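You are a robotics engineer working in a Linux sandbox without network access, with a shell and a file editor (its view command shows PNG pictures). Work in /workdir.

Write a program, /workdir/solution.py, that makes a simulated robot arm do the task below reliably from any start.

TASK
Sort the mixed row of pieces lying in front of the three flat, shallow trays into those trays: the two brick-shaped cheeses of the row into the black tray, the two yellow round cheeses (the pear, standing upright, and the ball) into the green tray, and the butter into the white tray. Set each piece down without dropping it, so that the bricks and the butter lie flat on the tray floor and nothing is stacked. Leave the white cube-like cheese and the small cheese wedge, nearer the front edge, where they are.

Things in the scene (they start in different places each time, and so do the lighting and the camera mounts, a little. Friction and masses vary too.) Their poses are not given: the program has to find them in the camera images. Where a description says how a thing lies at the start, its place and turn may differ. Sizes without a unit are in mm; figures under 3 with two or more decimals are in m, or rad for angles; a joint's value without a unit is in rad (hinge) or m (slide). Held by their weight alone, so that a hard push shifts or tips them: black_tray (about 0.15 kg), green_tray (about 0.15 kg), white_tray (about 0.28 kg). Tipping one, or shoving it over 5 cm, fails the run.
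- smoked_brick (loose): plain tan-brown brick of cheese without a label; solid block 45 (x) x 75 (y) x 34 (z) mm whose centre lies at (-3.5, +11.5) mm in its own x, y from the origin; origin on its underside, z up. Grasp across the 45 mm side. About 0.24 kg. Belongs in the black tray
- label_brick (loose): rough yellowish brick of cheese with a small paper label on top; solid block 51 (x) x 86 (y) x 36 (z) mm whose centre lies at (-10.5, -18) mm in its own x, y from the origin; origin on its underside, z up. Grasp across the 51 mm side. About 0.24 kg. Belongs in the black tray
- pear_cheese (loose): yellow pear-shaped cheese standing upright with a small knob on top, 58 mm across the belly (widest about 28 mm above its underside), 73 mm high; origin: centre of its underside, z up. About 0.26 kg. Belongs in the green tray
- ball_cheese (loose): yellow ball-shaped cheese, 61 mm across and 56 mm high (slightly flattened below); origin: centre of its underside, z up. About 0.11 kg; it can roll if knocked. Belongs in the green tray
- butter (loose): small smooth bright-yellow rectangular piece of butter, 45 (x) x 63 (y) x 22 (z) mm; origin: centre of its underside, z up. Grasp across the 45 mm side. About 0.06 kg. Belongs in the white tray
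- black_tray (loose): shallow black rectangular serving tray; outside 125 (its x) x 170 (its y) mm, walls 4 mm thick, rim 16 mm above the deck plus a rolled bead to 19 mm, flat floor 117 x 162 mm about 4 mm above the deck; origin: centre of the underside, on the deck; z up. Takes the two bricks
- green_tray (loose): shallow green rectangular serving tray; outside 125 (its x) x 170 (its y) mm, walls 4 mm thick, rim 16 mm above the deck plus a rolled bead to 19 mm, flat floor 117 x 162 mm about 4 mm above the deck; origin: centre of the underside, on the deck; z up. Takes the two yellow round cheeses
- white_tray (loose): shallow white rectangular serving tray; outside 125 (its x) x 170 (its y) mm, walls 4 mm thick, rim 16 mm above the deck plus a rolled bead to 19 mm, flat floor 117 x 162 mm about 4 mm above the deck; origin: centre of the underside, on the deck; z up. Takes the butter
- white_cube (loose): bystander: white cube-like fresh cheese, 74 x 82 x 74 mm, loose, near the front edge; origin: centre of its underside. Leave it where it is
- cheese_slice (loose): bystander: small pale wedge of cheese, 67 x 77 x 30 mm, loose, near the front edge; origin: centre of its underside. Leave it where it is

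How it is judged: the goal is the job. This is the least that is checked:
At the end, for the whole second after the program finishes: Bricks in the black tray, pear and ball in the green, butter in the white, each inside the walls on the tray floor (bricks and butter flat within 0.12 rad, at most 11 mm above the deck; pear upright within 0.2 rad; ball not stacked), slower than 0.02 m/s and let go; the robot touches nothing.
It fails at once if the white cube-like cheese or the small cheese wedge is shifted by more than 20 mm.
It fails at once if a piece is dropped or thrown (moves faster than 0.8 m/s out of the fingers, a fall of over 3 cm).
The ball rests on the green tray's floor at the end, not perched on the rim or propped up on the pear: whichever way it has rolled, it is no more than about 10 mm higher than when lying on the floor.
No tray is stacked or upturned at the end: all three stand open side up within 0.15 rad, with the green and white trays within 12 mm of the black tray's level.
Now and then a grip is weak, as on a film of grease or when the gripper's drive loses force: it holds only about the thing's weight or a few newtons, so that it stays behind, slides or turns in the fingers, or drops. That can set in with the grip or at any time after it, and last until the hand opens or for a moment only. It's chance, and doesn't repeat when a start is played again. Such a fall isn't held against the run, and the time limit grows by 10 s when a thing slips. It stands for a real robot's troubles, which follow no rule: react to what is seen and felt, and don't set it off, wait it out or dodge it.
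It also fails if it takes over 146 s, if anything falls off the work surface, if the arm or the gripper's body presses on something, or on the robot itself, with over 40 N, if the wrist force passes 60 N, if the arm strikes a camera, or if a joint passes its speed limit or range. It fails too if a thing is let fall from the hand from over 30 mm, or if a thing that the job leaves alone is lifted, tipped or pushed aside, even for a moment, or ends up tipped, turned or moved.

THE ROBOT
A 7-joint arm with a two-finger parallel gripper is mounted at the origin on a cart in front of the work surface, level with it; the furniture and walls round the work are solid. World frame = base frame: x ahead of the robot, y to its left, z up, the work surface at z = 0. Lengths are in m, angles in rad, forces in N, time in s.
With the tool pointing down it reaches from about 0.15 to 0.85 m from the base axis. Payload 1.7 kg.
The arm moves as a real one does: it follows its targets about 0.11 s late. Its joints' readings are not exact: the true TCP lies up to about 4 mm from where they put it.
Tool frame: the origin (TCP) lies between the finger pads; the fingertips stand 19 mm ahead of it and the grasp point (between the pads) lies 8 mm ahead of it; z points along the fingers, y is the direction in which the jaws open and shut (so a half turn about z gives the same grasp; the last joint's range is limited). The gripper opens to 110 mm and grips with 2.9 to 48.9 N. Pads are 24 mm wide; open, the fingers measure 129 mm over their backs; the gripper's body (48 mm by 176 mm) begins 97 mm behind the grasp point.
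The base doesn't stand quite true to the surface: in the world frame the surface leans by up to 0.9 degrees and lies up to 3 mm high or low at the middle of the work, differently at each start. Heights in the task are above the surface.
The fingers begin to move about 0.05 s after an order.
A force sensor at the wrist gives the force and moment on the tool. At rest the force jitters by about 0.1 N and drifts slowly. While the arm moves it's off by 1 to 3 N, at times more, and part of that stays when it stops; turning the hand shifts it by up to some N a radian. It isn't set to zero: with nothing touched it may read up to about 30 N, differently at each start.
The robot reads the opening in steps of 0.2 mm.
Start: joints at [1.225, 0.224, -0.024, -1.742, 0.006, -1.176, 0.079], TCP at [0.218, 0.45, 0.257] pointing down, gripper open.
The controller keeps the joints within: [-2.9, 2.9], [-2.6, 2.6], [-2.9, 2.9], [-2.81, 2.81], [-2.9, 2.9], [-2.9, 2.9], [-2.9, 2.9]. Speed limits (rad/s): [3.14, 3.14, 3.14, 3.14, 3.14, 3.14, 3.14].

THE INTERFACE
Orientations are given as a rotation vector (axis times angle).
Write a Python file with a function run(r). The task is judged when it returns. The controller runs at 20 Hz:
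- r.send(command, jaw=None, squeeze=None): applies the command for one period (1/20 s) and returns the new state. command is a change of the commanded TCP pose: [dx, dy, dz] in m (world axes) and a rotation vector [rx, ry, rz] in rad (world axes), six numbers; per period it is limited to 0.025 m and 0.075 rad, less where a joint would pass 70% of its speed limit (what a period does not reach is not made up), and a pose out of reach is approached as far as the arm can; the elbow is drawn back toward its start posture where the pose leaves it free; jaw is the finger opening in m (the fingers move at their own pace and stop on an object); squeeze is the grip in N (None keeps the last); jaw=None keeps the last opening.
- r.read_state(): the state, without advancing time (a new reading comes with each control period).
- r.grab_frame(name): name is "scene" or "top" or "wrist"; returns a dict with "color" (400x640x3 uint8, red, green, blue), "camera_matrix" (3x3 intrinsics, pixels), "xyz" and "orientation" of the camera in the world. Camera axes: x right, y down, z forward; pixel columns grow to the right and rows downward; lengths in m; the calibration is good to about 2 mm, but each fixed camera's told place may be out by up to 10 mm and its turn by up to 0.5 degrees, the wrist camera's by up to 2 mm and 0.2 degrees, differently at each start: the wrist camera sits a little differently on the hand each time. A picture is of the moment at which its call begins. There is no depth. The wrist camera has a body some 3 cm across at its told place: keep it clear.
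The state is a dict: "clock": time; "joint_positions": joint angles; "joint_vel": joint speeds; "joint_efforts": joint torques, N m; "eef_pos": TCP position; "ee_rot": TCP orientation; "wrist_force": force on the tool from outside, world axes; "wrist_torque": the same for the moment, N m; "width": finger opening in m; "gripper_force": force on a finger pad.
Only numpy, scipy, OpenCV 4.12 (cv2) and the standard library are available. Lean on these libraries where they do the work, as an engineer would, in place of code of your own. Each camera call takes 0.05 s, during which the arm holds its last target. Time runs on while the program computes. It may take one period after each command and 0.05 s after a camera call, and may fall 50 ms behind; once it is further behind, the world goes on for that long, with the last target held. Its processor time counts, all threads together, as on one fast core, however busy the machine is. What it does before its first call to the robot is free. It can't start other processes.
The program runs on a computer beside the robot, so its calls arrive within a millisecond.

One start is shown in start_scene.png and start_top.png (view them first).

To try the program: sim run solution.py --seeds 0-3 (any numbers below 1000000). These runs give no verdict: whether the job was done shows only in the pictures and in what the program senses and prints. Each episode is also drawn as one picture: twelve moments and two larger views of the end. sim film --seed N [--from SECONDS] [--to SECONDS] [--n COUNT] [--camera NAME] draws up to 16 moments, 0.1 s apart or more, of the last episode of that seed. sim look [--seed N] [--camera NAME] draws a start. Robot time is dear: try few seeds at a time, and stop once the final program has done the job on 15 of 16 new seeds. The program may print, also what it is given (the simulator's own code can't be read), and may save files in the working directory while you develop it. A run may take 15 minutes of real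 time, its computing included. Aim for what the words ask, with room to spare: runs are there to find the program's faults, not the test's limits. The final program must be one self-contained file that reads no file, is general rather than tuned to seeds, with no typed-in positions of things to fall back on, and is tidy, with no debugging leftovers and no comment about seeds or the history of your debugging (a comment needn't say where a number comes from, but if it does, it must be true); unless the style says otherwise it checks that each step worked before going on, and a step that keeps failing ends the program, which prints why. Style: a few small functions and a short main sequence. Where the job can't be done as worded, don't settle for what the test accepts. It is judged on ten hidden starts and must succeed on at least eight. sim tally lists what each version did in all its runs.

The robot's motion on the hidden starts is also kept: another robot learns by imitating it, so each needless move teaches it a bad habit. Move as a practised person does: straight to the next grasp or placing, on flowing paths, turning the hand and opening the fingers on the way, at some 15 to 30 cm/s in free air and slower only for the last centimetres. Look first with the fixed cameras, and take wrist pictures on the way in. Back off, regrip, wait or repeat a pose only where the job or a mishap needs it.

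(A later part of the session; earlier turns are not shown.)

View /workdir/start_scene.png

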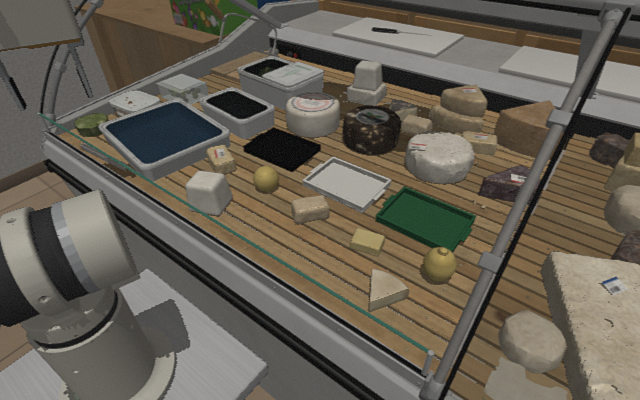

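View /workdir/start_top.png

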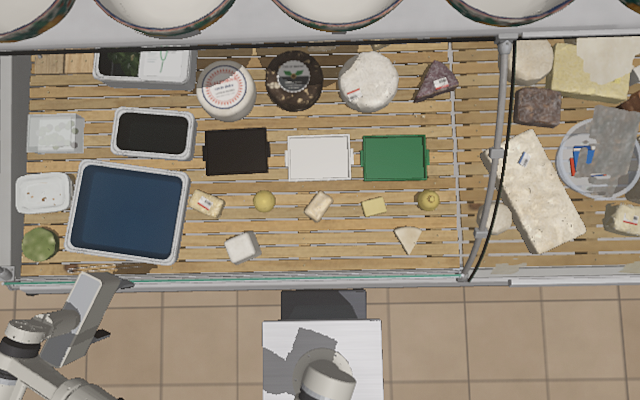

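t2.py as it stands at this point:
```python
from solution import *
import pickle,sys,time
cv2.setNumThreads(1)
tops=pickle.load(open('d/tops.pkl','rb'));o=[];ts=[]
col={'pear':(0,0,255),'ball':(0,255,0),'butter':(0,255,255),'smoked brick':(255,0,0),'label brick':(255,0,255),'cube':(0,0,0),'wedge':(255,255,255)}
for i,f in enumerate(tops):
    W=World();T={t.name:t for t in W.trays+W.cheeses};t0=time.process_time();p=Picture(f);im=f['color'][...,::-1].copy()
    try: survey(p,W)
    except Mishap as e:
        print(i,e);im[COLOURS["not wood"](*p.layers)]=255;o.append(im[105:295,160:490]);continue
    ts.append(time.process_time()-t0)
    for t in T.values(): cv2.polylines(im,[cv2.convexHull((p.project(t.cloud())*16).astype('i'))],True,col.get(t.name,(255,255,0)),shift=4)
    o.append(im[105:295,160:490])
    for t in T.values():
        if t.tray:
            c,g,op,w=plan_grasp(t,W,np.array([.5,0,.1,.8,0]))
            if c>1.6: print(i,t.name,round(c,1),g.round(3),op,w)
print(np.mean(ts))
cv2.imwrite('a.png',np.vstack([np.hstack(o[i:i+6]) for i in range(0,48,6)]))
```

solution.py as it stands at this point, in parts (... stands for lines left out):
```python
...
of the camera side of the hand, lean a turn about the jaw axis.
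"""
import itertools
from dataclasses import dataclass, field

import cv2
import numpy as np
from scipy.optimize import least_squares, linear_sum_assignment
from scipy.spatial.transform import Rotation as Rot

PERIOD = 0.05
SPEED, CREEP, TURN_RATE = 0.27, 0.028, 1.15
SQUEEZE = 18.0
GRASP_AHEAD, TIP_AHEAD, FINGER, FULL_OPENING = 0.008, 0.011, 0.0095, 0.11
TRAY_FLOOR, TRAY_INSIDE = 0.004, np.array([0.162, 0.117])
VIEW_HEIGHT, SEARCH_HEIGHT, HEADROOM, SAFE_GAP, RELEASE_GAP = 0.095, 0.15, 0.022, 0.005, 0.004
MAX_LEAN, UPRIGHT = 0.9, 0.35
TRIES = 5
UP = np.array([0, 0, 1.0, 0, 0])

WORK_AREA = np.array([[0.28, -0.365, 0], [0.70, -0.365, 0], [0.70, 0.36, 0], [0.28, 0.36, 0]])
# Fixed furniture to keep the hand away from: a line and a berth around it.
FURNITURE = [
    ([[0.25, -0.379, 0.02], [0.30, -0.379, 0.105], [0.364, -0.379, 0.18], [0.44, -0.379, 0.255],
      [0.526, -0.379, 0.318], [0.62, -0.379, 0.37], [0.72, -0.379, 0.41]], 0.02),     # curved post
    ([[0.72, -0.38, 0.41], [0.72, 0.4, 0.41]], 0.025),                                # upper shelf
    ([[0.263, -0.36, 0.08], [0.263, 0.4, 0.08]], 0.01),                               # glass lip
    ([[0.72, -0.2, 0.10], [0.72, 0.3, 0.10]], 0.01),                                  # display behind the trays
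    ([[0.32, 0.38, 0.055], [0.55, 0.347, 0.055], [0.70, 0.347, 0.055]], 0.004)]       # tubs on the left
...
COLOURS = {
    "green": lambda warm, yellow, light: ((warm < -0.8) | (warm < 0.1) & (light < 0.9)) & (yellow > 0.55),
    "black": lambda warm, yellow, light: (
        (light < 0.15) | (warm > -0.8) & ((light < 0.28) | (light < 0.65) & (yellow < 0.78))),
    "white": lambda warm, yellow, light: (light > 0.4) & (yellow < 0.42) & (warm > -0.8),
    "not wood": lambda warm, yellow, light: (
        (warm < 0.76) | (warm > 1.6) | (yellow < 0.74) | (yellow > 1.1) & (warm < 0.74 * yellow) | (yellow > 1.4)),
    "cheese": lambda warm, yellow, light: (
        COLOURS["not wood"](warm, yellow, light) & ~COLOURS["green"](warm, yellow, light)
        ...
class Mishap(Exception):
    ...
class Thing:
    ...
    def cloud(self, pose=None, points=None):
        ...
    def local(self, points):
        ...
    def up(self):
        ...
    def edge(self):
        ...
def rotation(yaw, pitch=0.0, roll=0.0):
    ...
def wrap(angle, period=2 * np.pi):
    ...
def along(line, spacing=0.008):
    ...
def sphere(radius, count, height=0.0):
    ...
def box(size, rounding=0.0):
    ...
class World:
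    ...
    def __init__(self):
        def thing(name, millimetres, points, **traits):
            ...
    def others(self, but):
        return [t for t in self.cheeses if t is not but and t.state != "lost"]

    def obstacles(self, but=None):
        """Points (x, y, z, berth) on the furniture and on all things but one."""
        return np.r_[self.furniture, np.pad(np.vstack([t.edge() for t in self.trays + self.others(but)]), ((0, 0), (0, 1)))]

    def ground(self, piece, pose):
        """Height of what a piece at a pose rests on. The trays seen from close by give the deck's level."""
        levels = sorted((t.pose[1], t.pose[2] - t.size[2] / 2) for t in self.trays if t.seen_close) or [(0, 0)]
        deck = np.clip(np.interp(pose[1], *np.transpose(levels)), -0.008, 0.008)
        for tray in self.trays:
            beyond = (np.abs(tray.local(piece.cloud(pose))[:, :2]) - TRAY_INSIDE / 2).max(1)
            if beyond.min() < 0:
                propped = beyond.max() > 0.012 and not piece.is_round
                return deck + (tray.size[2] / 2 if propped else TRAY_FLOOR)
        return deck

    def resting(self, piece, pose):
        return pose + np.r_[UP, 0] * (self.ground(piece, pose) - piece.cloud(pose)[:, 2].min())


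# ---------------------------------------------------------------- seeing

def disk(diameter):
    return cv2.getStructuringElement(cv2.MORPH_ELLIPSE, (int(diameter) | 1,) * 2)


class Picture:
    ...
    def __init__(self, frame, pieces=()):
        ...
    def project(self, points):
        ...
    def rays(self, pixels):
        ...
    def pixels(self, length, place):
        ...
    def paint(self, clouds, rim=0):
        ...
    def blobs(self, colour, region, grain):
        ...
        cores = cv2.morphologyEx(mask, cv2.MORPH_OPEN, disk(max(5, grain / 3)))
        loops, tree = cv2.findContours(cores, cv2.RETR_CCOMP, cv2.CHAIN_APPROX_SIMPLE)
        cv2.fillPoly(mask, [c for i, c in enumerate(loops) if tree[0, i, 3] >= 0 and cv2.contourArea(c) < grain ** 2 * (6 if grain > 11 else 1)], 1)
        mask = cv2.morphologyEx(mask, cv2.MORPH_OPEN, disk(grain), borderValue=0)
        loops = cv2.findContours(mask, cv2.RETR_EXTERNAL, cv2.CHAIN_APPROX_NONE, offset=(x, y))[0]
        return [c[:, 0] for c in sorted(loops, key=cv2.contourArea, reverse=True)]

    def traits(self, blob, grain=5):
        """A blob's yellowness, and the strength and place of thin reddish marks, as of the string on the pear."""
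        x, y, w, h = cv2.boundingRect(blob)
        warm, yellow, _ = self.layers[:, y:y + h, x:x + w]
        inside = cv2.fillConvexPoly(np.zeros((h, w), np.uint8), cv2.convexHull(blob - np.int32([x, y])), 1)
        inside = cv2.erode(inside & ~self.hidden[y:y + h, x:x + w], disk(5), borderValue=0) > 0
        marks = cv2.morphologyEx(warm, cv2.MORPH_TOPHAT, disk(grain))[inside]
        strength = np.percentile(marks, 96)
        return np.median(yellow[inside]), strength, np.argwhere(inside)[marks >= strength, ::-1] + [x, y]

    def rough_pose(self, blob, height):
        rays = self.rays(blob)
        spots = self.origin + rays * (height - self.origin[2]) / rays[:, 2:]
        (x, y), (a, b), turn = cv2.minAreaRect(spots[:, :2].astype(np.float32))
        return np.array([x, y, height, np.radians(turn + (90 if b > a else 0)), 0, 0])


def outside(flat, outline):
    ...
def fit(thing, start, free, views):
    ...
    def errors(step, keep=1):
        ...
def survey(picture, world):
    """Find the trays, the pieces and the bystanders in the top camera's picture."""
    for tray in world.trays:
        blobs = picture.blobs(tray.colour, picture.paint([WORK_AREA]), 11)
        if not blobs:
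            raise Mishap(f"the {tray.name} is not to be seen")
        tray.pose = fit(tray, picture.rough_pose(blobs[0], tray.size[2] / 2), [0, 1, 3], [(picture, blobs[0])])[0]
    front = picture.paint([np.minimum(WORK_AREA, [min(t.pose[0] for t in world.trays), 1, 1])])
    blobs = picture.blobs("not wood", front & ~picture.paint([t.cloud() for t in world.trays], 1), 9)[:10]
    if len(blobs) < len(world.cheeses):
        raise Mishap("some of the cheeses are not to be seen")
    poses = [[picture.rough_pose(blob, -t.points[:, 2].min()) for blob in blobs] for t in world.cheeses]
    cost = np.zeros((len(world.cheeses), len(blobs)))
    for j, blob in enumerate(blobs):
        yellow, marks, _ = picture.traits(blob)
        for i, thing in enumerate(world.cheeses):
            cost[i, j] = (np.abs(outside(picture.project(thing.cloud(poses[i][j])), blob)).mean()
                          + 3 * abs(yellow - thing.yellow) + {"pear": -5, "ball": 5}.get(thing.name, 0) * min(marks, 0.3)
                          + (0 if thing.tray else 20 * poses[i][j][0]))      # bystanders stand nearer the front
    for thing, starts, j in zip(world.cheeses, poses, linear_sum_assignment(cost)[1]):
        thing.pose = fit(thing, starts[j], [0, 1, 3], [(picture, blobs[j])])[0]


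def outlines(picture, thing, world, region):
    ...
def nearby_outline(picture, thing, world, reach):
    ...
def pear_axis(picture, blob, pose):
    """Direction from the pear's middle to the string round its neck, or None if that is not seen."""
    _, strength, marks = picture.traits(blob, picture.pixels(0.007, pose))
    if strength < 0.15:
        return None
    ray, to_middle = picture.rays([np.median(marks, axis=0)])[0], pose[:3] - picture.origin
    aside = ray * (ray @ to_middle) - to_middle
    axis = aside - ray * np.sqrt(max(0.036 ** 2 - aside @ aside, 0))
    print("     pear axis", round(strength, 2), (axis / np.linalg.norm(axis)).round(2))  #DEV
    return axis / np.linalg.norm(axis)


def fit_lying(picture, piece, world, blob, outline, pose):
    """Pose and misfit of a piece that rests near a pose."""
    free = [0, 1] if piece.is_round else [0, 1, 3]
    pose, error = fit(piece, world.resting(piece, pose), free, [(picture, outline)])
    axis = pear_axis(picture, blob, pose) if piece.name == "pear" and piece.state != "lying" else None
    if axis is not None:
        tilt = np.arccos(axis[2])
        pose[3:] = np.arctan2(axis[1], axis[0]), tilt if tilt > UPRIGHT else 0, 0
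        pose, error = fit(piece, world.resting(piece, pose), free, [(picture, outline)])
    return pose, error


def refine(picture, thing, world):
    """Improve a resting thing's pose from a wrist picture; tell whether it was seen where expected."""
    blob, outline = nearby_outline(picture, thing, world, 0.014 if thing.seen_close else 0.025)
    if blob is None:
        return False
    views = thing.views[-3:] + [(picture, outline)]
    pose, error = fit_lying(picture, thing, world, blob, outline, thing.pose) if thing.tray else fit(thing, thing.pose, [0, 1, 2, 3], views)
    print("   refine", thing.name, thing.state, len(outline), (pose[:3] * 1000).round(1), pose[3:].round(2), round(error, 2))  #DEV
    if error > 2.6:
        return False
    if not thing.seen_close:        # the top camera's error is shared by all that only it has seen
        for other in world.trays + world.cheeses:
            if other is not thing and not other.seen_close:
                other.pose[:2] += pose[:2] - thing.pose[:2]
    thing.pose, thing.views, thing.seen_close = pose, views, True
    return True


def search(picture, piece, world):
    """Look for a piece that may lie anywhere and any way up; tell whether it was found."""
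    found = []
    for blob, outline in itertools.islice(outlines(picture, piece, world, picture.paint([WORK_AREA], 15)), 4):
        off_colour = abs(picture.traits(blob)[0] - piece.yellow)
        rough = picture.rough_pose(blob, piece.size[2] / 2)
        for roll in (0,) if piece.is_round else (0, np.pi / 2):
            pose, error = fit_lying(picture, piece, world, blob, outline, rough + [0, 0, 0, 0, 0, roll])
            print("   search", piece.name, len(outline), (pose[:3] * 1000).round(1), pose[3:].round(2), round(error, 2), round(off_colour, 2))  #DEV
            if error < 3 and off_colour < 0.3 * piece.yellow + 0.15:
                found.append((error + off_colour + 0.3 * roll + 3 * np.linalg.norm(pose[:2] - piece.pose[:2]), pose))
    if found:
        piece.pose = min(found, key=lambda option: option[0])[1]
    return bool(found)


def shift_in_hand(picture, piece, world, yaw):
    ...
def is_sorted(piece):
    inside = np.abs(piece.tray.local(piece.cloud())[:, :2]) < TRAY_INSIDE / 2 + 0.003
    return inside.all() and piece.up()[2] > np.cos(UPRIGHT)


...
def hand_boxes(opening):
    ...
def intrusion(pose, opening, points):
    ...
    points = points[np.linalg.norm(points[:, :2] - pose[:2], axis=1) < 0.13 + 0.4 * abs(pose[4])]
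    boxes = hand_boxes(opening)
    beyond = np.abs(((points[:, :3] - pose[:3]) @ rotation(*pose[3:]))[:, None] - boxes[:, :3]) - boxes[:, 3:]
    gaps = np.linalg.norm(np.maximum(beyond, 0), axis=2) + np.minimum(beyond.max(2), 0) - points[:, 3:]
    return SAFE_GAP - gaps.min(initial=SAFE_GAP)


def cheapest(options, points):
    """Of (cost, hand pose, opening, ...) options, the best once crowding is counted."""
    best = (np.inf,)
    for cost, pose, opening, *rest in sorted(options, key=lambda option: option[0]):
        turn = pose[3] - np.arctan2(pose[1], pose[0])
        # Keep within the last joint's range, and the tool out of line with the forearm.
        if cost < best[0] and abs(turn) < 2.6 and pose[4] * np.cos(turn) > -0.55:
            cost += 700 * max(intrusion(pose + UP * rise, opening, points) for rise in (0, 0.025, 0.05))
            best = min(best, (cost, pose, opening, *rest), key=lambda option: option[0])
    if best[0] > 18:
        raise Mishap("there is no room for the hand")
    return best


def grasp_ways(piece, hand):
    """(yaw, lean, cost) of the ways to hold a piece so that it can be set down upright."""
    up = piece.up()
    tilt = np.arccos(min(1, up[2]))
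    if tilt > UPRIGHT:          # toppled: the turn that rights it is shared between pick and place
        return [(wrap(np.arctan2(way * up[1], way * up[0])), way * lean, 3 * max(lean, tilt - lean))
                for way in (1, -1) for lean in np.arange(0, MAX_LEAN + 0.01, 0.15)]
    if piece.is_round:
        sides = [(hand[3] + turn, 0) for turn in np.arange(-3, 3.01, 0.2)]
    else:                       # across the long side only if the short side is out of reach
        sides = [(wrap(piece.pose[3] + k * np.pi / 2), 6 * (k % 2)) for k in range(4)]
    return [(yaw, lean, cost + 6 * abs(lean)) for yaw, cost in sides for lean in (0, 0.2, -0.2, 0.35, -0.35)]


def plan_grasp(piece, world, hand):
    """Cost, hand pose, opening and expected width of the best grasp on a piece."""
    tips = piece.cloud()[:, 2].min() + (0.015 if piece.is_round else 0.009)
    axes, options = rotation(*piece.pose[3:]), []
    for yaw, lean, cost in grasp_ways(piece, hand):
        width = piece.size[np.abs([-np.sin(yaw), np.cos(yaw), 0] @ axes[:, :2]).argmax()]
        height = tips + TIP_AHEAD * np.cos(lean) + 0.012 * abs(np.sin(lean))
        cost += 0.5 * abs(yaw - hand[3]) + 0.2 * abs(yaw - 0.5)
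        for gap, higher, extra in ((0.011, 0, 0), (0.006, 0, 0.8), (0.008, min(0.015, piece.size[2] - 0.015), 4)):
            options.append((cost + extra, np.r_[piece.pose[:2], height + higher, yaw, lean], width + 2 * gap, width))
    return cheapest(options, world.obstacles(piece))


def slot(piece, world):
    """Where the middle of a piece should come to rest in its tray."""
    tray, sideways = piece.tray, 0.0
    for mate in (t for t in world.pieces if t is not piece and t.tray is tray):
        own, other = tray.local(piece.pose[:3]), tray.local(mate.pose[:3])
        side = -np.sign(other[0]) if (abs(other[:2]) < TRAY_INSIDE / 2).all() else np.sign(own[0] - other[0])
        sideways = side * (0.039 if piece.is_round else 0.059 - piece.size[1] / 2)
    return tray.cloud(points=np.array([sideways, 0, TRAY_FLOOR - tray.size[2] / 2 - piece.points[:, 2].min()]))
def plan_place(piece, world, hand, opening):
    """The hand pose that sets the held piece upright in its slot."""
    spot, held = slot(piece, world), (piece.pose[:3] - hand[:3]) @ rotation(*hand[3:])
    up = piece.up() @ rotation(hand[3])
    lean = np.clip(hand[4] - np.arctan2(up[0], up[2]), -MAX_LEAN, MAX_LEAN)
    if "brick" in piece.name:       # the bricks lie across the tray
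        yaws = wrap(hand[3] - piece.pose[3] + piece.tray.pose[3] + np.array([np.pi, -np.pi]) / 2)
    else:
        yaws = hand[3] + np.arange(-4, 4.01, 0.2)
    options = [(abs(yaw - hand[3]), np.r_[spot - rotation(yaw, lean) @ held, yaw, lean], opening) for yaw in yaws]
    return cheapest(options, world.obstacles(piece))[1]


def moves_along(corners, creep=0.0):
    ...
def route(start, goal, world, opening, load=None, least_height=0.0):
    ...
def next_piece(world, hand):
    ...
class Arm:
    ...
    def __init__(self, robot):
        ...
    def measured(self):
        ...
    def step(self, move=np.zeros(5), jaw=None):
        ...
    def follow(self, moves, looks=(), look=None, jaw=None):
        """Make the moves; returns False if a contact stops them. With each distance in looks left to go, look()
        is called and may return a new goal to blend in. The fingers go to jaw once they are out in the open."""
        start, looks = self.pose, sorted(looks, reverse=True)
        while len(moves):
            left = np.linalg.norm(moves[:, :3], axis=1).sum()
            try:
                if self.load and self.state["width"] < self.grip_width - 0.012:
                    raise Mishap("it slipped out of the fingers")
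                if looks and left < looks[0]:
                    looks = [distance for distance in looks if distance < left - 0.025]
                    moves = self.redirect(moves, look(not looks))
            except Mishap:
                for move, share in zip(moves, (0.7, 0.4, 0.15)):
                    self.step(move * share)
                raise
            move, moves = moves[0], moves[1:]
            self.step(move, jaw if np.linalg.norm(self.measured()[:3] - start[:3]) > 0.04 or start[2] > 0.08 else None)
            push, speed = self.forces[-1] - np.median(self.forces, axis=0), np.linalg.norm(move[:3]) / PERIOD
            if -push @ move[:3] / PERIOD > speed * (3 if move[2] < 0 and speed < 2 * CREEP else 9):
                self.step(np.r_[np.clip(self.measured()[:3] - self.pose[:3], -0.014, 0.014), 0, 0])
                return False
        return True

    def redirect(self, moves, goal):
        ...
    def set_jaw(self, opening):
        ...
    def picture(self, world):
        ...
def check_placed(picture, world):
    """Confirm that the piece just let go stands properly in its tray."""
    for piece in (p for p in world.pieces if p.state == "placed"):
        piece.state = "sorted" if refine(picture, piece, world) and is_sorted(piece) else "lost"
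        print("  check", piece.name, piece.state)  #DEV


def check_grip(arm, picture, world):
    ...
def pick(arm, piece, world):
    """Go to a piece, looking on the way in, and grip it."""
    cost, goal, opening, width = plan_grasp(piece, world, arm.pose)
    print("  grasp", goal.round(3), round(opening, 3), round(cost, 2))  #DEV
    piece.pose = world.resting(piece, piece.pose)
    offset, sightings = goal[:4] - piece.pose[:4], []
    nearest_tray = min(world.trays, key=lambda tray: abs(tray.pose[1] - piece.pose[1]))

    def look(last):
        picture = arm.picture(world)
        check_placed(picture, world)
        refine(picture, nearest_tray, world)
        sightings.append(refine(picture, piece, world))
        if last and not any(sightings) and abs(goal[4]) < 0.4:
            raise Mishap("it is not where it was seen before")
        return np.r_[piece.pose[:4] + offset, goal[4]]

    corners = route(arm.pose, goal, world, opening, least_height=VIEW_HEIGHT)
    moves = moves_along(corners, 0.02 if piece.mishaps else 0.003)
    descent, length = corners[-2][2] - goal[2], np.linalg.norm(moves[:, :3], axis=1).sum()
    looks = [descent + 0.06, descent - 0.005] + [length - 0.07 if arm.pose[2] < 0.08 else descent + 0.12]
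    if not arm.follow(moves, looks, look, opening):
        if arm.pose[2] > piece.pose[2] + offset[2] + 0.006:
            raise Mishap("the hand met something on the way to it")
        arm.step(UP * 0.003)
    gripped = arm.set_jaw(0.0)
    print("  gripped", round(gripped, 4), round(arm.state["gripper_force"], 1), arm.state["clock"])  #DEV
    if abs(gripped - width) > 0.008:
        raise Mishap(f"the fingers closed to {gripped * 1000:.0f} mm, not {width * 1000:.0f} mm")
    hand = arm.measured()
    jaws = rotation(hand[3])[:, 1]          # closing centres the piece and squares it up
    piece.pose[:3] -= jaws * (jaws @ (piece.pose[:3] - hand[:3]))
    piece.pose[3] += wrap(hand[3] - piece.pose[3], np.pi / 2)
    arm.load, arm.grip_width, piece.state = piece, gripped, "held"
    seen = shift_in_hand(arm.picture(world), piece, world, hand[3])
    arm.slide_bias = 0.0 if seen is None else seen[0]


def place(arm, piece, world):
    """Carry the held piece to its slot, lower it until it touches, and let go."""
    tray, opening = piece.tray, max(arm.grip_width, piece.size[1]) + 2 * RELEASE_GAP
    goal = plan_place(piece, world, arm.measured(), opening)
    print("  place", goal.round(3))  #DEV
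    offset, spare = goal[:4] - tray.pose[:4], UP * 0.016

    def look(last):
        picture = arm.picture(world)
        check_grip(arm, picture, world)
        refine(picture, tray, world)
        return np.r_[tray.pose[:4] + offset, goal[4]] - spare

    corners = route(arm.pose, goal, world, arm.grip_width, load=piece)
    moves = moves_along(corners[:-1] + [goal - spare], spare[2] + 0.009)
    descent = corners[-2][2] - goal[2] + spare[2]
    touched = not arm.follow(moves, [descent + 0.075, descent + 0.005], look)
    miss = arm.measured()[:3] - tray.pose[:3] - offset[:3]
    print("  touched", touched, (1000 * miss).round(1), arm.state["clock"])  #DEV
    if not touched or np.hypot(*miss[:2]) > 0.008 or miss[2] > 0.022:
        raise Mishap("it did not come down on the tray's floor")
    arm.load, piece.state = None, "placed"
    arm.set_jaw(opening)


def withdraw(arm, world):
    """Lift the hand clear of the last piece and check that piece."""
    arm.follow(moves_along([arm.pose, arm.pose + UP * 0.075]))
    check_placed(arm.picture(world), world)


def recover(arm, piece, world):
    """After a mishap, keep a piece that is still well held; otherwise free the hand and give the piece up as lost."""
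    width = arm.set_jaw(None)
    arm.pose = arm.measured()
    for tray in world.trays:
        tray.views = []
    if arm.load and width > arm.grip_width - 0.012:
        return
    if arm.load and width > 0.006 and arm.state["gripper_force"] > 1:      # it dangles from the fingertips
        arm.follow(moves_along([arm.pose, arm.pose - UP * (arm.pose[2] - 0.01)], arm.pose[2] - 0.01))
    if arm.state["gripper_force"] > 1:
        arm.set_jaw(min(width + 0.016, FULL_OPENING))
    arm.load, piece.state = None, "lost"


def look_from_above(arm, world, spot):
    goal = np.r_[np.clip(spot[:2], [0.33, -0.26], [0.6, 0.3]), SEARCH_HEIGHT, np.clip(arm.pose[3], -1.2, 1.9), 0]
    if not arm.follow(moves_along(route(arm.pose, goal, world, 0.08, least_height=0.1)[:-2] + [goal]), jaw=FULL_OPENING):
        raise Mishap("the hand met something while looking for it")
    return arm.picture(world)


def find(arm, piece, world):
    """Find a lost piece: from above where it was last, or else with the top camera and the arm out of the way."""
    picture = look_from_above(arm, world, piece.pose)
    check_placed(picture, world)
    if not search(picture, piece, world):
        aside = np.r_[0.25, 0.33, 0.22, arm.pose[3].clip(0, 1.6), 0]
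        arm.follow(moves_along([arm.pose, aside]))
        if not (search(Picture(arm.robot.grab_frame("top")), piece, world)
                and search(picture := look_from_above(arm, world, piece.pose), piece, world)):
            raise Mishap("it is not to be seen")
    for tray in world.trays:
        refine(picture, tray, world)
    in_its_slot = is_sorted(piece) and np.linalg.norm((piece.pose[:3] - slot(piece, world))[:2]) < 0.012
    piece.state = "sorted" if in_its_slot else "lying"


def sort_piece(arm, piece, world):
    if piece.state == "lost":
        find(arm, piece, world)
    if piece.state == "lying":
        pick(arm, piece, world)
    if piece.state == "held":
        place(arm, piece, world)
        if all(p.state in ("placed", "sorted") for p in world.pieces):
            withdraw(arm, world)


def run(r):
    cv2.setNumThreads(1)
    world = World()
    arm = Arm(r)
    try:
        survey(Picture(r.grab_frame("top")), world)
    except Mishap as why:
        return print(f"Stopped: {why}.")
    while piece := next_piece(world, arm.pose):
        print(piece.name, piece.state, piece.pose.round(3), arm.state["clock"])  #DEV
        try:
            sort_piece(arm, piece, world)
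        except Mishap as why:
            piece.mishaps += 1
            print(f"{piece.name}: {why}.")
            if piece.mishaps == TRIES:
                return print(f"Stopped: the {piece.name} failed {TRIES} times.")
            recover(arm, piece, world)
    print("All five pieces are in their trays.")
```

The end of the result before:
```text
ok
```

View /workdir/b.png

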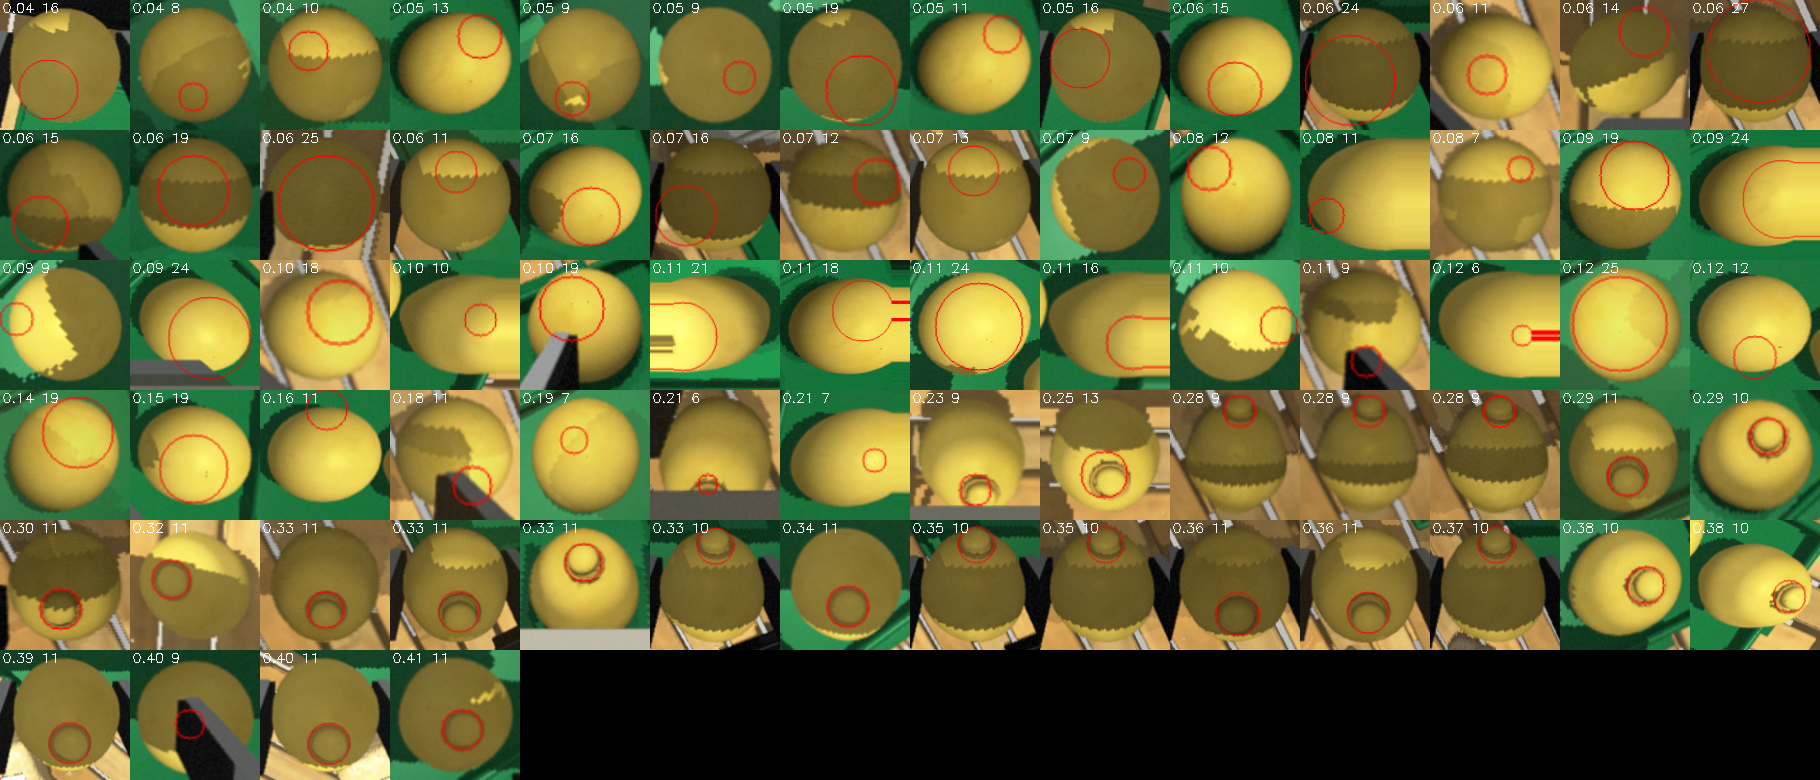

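```bash
cd /workdir; cat > ed.py <<'E'
s=open('solution.py').read()
def rep(a,b):
    global s
    assert a in s,a
    s=s.replace(a,b)
def between(a,b,new):
    global s
    i=s.index(a);j=s.index(b,i);s=s[:i]+new+s[j:]
def save(): open('solution.py','w').write(s)
E
python3 - <<'E'
from ed import *
rep("import least_squares, linear_sum_assignment","import least_squares, linear_sum_assignment, linprog")
between("    def ground(","# ---------------------------------------------------------------- seeing",'''    def ground(self, spot):
        """Height of the deck or tray floor at a spot. The trays seen from close by give the deck's level."""
        levels = sorted((t.pose[1], t.pose[2] - t.size[2] / 2) for t in self.trays if t.seen_close) or [(0, 0)]
        in_tray = any((np.abs(t.local(spot[:3])[:2]) < TRAY_INSIDE / 2).all() for t in self.trays)
        return np.clip(np.interp(spot[1], *np.transpose(levels)), -0.008, 0.008) + TRAY_FLOOR * in_tray

    def resting(self, piece, pose):
        """The pose in which a piece rests at that place: on the ground, or propped up by what is under it."""
        pose, ground, half = pose.copy(), self.ground(pose), piece.size[:2] / 2
        if piece.mishaps and not piece.is_round and abs(pose[5]) < 1:
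            pose[4:] = 0
            under = (self.obstacles(piece)[len(self.furniture):, :3] - [*pose[:2], 0]) @ rotation(pose[3])
            under = under[(np.abs(under[:, :2]) < half - 0.004).all(1)]
            if len(under):      # its underside is the lowest plane that clears those points and the ground
                under = np.r_[under, np.c_[half * [[1, 1], [1, -1], [-1, 1], [-1, -1]], np.full(4, ground)]]
                plane = linprog([0, 0, 1], -np.c_[under[:, :2], np.ones(len(under))], -under[:, 2],
                                bounds=[(-0.6, 0.6), (-0.6, 0.6), (None, None)]).x
                pose[4:], ground = np.arctan(plane[:2]) * [-1, 1], plane[2] - np.abs(plane[:2]) @ half
        pose[2] += ground - piece.cloud(pose)[:, 2].min()
        return pose


''')
between("    def traits(","    def rough_pose",'''    def traits(self, blob, place):
        """A blob's yellowness, and the strength and centre of a thin reddish mark such as the string on the pear."""
        (x, y, w, h), mm = cv2.boundingRect(blob), self.pixels(0.001, place)
        warm, yellow, _ = self.layers[:, y:y + h, x:x + w]
        inside = cv2.fillConvexPoly(np.zeros((h, w), np.uint8), cv2.convexHull(blob - np.int32([x, y])), 1)
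        inside = cv2.erode(inside & ~self.hidden[y:y + h, x:x + w], disk(5), borderValue=0) > 0
        warm = cv2.GaussianBlur(np.where(inside, warm, np.median(warm[inside])), (0, 0), 0.7 * mm)
        marks = cv2.morphologyEx(warm, cv2.MORPH_TOPHAT, disk(max(5, 9 * mm)))
        strength = np.percentile(marks[inside], 99)
        mark = cv2.morphologyEx((marks >= 0.6 * strength).astype(np.uint8), cv2.MORPH_CLOSE, disk(4 * mm))
        loops = cv2.findContours(mark, cv2.RETR_EXTERNAL, cv2.CHAIN_APPROX_NONE, offset=(x, y))[0]
        return np.median(yellow[inside]), strength, cv2.minEnclosingCircle(max(loops, key=len))[0]

''')
rep("yellow, marks, _ = picture.traits(blob)","yellow, marks, _ = picture.traits(blob, poses[0][j])")
rep("picture.traits(blob)[0] - piece.yellow)\n        rough = picture.rough_pose(blob, piece.size[2] / 2)","picture.traits(blob, piece.pose)[0] - piece.yellow)\n        rough = picture.rough_pose(blob, -piece.points[:, 2].min())")
rep('''    _, strength, marks = picture.traits(blob, picture.pixels(0.007, pose))
    if strength < 0.15:''','''    _, strength, centre = picture.traits(blob, pose)
    if strength < 0.2:''')
rep("[np.median(marks, axis=0)]","[centre]")
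between("def fit_lying","def refine",'''def fit_resting(picture, piece, world, outline, pose):
    """Pose and misfit of a piece that rests near a pose."""
    free = [0, 1] if piece.is_round else [0, 1, 3]
    for _ in range(2 if piece.mishaps else 1):
        pose, error = fit(piece, world.resting(piece, pose), free, [(picture, outline)])
    return pose, error


def fit_anew(picture, piece, world, blob, outline, pose):
    """Like fit_resting, for a piece that may have fallen over."""
    pose, error = fit_resting(picture, piece, world, outline, pose * [1, 1, 1, 1, 0, 0])
    if piece.name == "ball":
        return pose, error
    tilts = [(pose[3], 0, np.pi / 2)]
    if piece.name == "pear":
        axis = pear_axis(picture, blob, pose)
        if axis is not None and axis[2] > np.cos(UPRIGHT):
            return pose, error
        lengthwise = picture.rough_pose(blob, pose[2])[3]
        tilts = [(lengthwise, 1.6, 0), (lengthwise + np.pi, 1.6, 0)]
        if axis is not None:
            pose, error = fit_resting(picture, piece, world, outline, np.r_[pose[:3], axis_angles(axis)])
            axis = pear_axis(picture, blob, pose)
            return fit_resting(picture, piece, world, outline, np.r_[pose[:3], axis_angles(axis)])
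    fallen = min((fit_resting(picture, piece, world, outline, np.r_[pose[:3], tilt]) for tilt in tilts), key=lambda f: f[1])
    return fallen if fallen[1] < error - 0.4 else (pose, error)


def axis_angles(axis):
    return np.arctan2(axis[1], axis[0]), np.arccos(axis[2]), 0


''')
rep('''    pose, error = fit_lying(picture, thing, world, blob, outline, thing.pose) if thing.tray else fit(thing, thing.pose, [0, 1, 2, 3], views)
''','''    if not thing.tray:
        pose, error = fit(thing, thing.pose, [0, 1, 2, 3], views)
    elif thing.state == "placed":
        pose, error = fit_anew(picture, thing, world, blob, outline, thing.pose)
    else:
        pose, error = fit_resting(picture, thing, world, outline, thing.pose)
''')
between("        for roll in (0,) if","    if found:",'''        pose, error = fit_anew(picture, piece, world, blob, outline, rough)
        print("   search", piece.name, len(outline), (pose[:3] * 1000).round(1), pose[3:].round(2), round(error, 2), round(off_colour, 2))  #DEV
        if error < 3 and off_colour < 0.3 * piece.yellow + 0.15:
            found.append((error + off_colour + 3 * np.linalg.norm(pose[:2] - piece.pose[:2]), pose))
''')
rep("    return inside.all() and piece.up()[2] > np.cos(UPRIGHT)","    return inside.all() and piece.up()[2] > np.cos(0.1)")
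between("def grasp_ways","def slot(",'''def grasp_ways(piece, hand):
    """(yaw, lean, cost) of the ways to hold a piece so that it can be set down upright."""
    heading, tilt, _ = axis_angles(piece.up().clip(-1, 1))
    if tilt > 0.15:             # the jaws go along the axis of the tilt, and pick and place share the turn back
        heading += 0 if piece.is_round else wrap(piece.pose[3] - heading, np.pi / 2)
        return [(wrap(heading + (way < 0) * np.pi), way * lean, 3 * max(lean, tilt - lean))
                for way in (1, -1) for lean in np.arange(0, MAX_LEAN + 0.01, 0.15)]
    if piece.is_round:
        sides = [(hand[3] + turn, 0) for turn in np.arange(-3, 3.01, 0.2)]
    else:                       # across the long side only if the short side is out of reach
        sides = [(wrap(piece.pose[3] + k * np.pi / 2), 6 * (k % 2)) for k in range(4)]
    return [(yaw, lean, cost + 6 * abs(lean)) for yaw, cost in sides for lean in (0, 0.2, -0.2, 0.35, -0.35)]


def plan_grasp(piece, world, hand):
    """Cost, hand pose, opening and expected width of the best grasp on a piece."""
    cloud, options = piece.cloud(), []
    for yaw, lean, cost in grasp_ways(piece, hand):
        jaws = np.array([-np.sin(yaw), np.cos(yaw), 0])
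        width = piece.size[1 if piece.is_round else np.abs(jaws @ rotation(*piece.pose[3:])[:, :2]).argmax()]
        tips = 0.015 if piece.is_round else 0.018 if width > 0.07 else 0.009      # above its lowest point
        height = cloud[:, 2].min() + tips + TIP_AHEAD * np.cos(lean) + 0.012 * abs(np.sin(lean))
        cost += 0.5 * abs(yaw - hand[3]) + 0.2 * abs(yaw - 0.5)
        for gap, higher, extra in ((0.011, 0, 0), (0.006, 0, 0.8), (0.008, np.ptp(cloud[:, 2]) / 3 - tips / 3, 4)):
            opening = min(max(width, np.ptp(cloud @ jaws) - 0.004) + 2 * gap, FULL_OPENING)
            options.append((cost + extra, np.r_[piece.pose[:2], height + higher, yaw, lean], (opening, width)))
    return cheapest(options, world.obstacles(piece))


''')
between("def cheapest","def grasp_ways",'''def cheapest(options, points):
    """Of (cost, hand pose, openings) options, the best once crowding is counted."""
    best = (np.inf,)
    for cost, pose, openings in sorted(options, key=lambda option: option[0]):
        turn = pose[3] - np.arctan2(pose[1], pose[0])
        # Keep within the last joint's range, and the tool out of line with the forearm.
        if cost < best[0] and abs(turn) < 2.6 and pose[4] * np.cos(turn) > -0.55:
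            cost += 700 * max(intrusion(pose + UP * rise, opening, points) for rise, opening in zip((0, 0, 0.04), openings * 3))
            best = min(best, (cost, pose, openings), key=lambda option: option[0])
    if best[0] > 20:
        raise Mishap("there is no room for the hand")
    return best


''')
rep("held, yaw, lean], opening) for","held, yaw, lean], (opening,)) for")
rep('''    cost, goal, opening, width = plan_grasp(piece, world, arm.pose)
''','''    piece.pose = world.resting(piece, piece.pose)
    cost, goal, (opening, width) = plan_grasp(piece, world, arm.pose)
''')
rep('''round(cost, 2))  #DEV
    piece.pose = world.resting(piece, piece.pose)
''','''round(cost, 2))  #DEV
''')
rep("    if abs(gripped - width) > 0.008:","    if not width - 0.008 < gripped < opening - 0.004:")
rep("start, looks = self.pose, sorted(looks, reverse=True)","start, looks = self.pose, sorted(looks, reverse=True)")
rep("descent - 0.005] + [length - 0.07 if arm.pose[2] < 0.08 else descent + 0.12]","descent - 0.005] + [length - 0.07 if arm.pose[2] < 0.08 else descent + 0.12]\n    looks = [distance for distance in looks if distance < length]")
between("    for tray in world.trays:\n        refine(picture, tray, world)","def sort_piece",'''    mate_waiting = any(p.tray is piece.tray and p is not piece and p.state != "sorted" for p in world.pieces)
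    in_the_way = mate_waiting and np.linalg.norm((piece.pose[:3] - slot(piece, world))[:2]) > 0.012
    piece.state = "sorted" if is_sorted(piece) and not in_the_way else "lying"
    if piece.mishaps:           # it may have knocked a sorted neighbour as it fell
        for other in world.pieces:
            if other is not piece and other.state == "sorted" and np.linalg.norm((other.pose - piece.pose)[:2]) < 0.075:
                other.state = "placed"


''')
rep('''    picture = look_from_above(arm, world, piece.pose)
    check_placed(picture, world)
''','''    picture = look_from_above(arm, world, piece.pose)
''')
rep('''    return arm.picture(world)


def find''','''    picture = arm.picture(world)
    check_placed(picture, world)
    for tray in world.trays:
        if tray.seen_close and abs(tray.pose[1] - goal[1]) < 0.13:
            refine(picture, tray, world)
    return picture


def find''')
rep('''and search(picture := look_from_above(arm, world, piece.pose), piece, world)):''','''and search(look_from_above(arm, world, piece.pose), piece, world)):''')
rep('''        place(arm, piece, world)
        if all(p.state in ("placed", "sorted") for p in world.pieces):
            withdraw(arm, world)
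''','''        place(arm, piece, world)
    if all(p.state in ("placed", "sorted") for p in world.pieces):
        withdraw(arm, world)
''')
rep('''    arm.follow(moves_along([arm.pose, arm.pose + UP * 0.075]))
''','''    arm.follow(moves_along([arm.pose, arm.pose + UP * max(0, 0.11 - arm.pose[2])]))
''')
rep('''        piece.state = "sorted" if refine(picture, piece, world) and is_sorted(piece) else "lost"
''','''        piece.state = "sorted" if refine(picture, piece, world) and is_sorted(piece) else "lost"
        piece.mishaps += piece.state == "lost"
''')
rep('''            sort_piece(arm, piece, world)
        except''','''            if piece.mishaps < TRIES:
                sort_piece(arm, piece, world)
                continue
            raise Mishap("it keeps ending up wrong in its tray")
        except''')
rep("piece.mishaps == TRIES","piece.mishaps >= TRIES")
rep("0.095, 0.15, 0.022","0.095, 0.135, 0.022")
save()
E
sed -i 's/c,g,op,w=plan_grasp/c,g,(op,w)=plan_grasp/' t2.py; python3 t2.py; . fn.sh; mkhook "{'pear':(1.3,'',0),'label brick':(0,'rim',0.3),'butter':(0,'rim',0.1)}"; sim run devh.py --seeds 7 | grep -v "refine.*tray\|route"
```

View /workdir/a.png

```text
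12 butter 7.4 [ 0.455 -0.325  0.022  1.07   0.2  ] 0.08499999999999999 0.063
15 label brick 3.4 [ 0.483 -0.122  0.02   1.408  0.   ] 0.063 0.051
0.10001789724999997
seed 7: ran (60.38 s, 0.18 s of it while the program computed)
  peaks (forces smoothed over 0.04 s; joint_speed as a share of its limit): {'wrist_N': 21.02, 'joint_speed': 0.44}
  printed:
    ball lying [0.46  0.285 0.029 0.749 0.    0.   ] 0.0
      grasp [0.46  0.285 0.026 1.12  0.   ] 0.083 0.12
       refine ball lying 146 [461.4 288.2  31.6] [0.75 0.   0.  ] 0.58
       refine ball lying 137 [461.3 288.5  32.9] [0.75 0.   0.  ] 0.51
       refine ball lying 198 [461.1 287.6  33.3] [0.75 0.   0.  ] 0.41
      gripped 0.0583 18.0 2.8667
       inhand 136 slid -0.5 turned 0.0 0.55
      place [ 6.01e-01  5.10e-02  3.00e-02  1.12e+00 -1.00e-03]
       inhand 140 slid 0.4 turned 0.0 0.61
       inhand 144 slid -1.0 turned 0.0 0.93
      touched True [ 0.4  0.5 -3.4] 5.5667
    pear lying [0.451 0.061 0.029 1.808 0.    0.   ] 5.8167
      grasp [0.451 0.061 0.031 1.115 0.   ] 0.08 0.12
       refine ball placed 227 [599.4  50.2  38.4] [1.12 0.   0.  ] 1.16
      check ball sorted
       refine pear lying 117 [453.7  59.6  33.3] [1.81 0.   0.  ] 0.48
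       refine pear lying 98 [451.9  59.7  33.2] [1.81 0.   0.  ] 0.78
       refine pear lying 170 [453.6  59.7  32.9] [1.81 0.   0.  ] 0.62
      gripped 0.0566 18.0 8.2667
         pear axis 0.34 [0.   0.03 1.  ]
       inhand 137 slid -2.1 turned 0.03 0.98
    pear: HOOK.
    pear lost [0.454 0.06  0.038 1.123 1.305 0.   ] 13.0167
         pear axis 0.28 [0.35 0.72 0.6 ]
         pear axis 0.28 [0.35 0.72 0.59]
       search pear 186 [456.5  57.   32.2] [1.12 0.93 0.  ] 1.38 0.1
      grasp [0.457 0.057 0.033 1.115 0.45 ] 0.08 1.58
       refine pear lying 214 [456.3  58.   31.4] [1.12 0.93 0.  ] 1.2
      gripped 0.0566 18.0 17.1167
         pear axis 0.34 [0.39 0.78 0.49]
       inhand 166 slid -0.4 turned 0.12 0.59
      place [ 0.604 -0.029  0.036  1.115 -0.484]
         pear axis 0.36 [0.28 0.56 0.78]
       inhand 116 slid -1.2 turned 0.12 0.79
         pear axis 0.39 [0.13 0.26 0.96]
       inhand 145 slid -0.1 turned 0.1 0.9
      touched True [0.2 0.2 6.4] 19.5167
    smoked brick lying [ 0.432 -0.088  0.018  0.663  0.     0.   ] 19.7167
      grasp [ 0.432 -0.088  0.023  0.663  0.   ] 0.068 0.26
         pear axis 0.39 [-0.02 -0.01  1.  ]
       refine pear placed 202 [599.6 -33.8  36.3] [1.12 0.   0.  ] 0.44
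      check pear sorted
       refine smoked brick lying 223 [432.5 -85.8  22.4] [0.65 0.   0.  ] 1.0
      gripped 0.0456 18.0 22.3667
       inhand 141 slid -2.6 turned 0.0 2.31
      place [ 0.619 -0.25   0.025 -0.041 -0.001]
       inhand 142 slid -3.4 turned 0.0 2.15
       inhand 141 slid -3.6 turned 0.0 2.21
      touched True [0.3 0.3 3.6] 24.4667
    butter lying [ 0.465 -0.284  0.012  1.112  0.     0.   ] 24.6667
      grasp [ 0.465 -0.284  0.021  1.112  0.   ] 0.067 0.7
       refine smoked brick placed 284 [ 616.3 -251.6   23. ] [-0.03  0.    0.  ] 0.79
      check smoked brick sorted
       refine butter lying 228 [ 462.8 -285.    10.8] [1.08 0.   0.  ] 0.62
      gripped 0.0449 18.0 27.5667
       inhand 177 slid 1.3 turned 0.0 1.03
    butter: HOOK.
    butter lost [ 0.551 -0.216  0.042  1.181  0.     0.   ] 30.7667
       search butter 186 [ 531.3 -211.2   12.2] [1.57 0.   0.  ] 0.48 0.14
      grasp [ 0.531 -0.211  0.021  1.568  0.   ] 0.067 6.58
       refine butter lying 224 [ 530.1 -211.1   11.4] [1.58 0.   0.  ] 0.55
    butter: the hand met something on the way to it.
    butter lost [ 0.53  -0.211  0.011  1.577  0.     0.   ] 33.6167
       search butter 199 [ 530.1 -211.6    9.9] [1.57 0.   0.  ] 0.29 0.15
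      grasp [ 0.53  -0.212  0.018  1.571  0.   ] 0.067 6.27
       refine butter lying 228 [ 530.1 -211.3   10.5] [1.58 0.   0.  ] 0.46
    butter: the hand met something on the way to it.
    butter lost [ 0.53  -0.211  0.01   1.576  0.     0.   ] 36.775
    butter: the hand met something while looking for it.
    butter lost [ 0.53  -0.211  0.01   1.576  0.     0.   ] 37.275
       search butter 201 [ 530.2 -211.5   10.3] [1.58 0.   0.  ] 0.35 0.15
      grasp [ 0.53  -0.212  0.019  1.582  0.   ] 0.057 2.39
       refine butter lying 228 [ 530.1 -211.3   11.3] [1.58 0.   0.  ] 0.56
      gripped 0.0451 18.0 40.575
       inhand 182 slid 0.9 turned 0.0 0.83
      place [0.615 0.227 0.028 1.581 0.   ]
       inhand 121 slid -0.6 turned 0.0 0.98
       inhand 185 slid 1.7 turned 0.0 0.54
      touched True [ 0.1 -0.  -1.5] 44.175
    label brick lying [0.484 0.157 0.02  1.334 0.    0.   ] 44.375
      grasp [0.484 0.157 0.026 1.334 0.   ] 0.073 0.29
       refine butter placed 260 [611.1 227.1  22.7] [1.59 0.   0.  ] 0.39
      check butter sorted
       refine label brick lying 157 [487.3 160.3  26.2] [1.27 0.   0.  ] 0.61
       refine label brick lying 96 [487.  160.   26.3] [1.24 0.   0.  ] 0.75
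       refine label brick lying 247 [487.  159.9  26.2] [1.29 0.   0.  ] 0.84
      gripped 0.0512 17.9 46.725
       inhand 166 slid 6.1 turned 0.0 2.27
    label brick: HOOK.
    label brick lost [0.544 0.227 0.045 1.589 0.002 0.   ] 50.325
       search label brick 288 [535.2 225.   32.8] [ 1.55  0.01 -0.45] 1.36 0.15
      grasp [ 0.535  0.225  0.038 -0.02  -0.3  ] 0.108 1.81
       refine label brick lying 329 [536.7 223.1  35. ] [ 1.55  0.01 -0.48] 0.89
      gripped 0.0865 17.9 54.425
       inhand 274 slid -2.9 turned 0.0 1.17
      place [ 0.634 -0.188  0.028 -1.558  0.177]
       inhand 139 slid 1.4 turned 0.0 1.97
       inhand 214 slid 1.2 turned 0.0 1.51
      touched True [ 0.6 -0.9  0.4] 57.875
       refine label brick placed 308 [ 635.9 -183.1   23.7] [0.02 0.   0.  ] 0.8
      check label brick sorted
    All five pieces are in their trays.
    rec 44608
seed 7 drawn, picture: /workdir/pics/film_15_7.png
1 run
```

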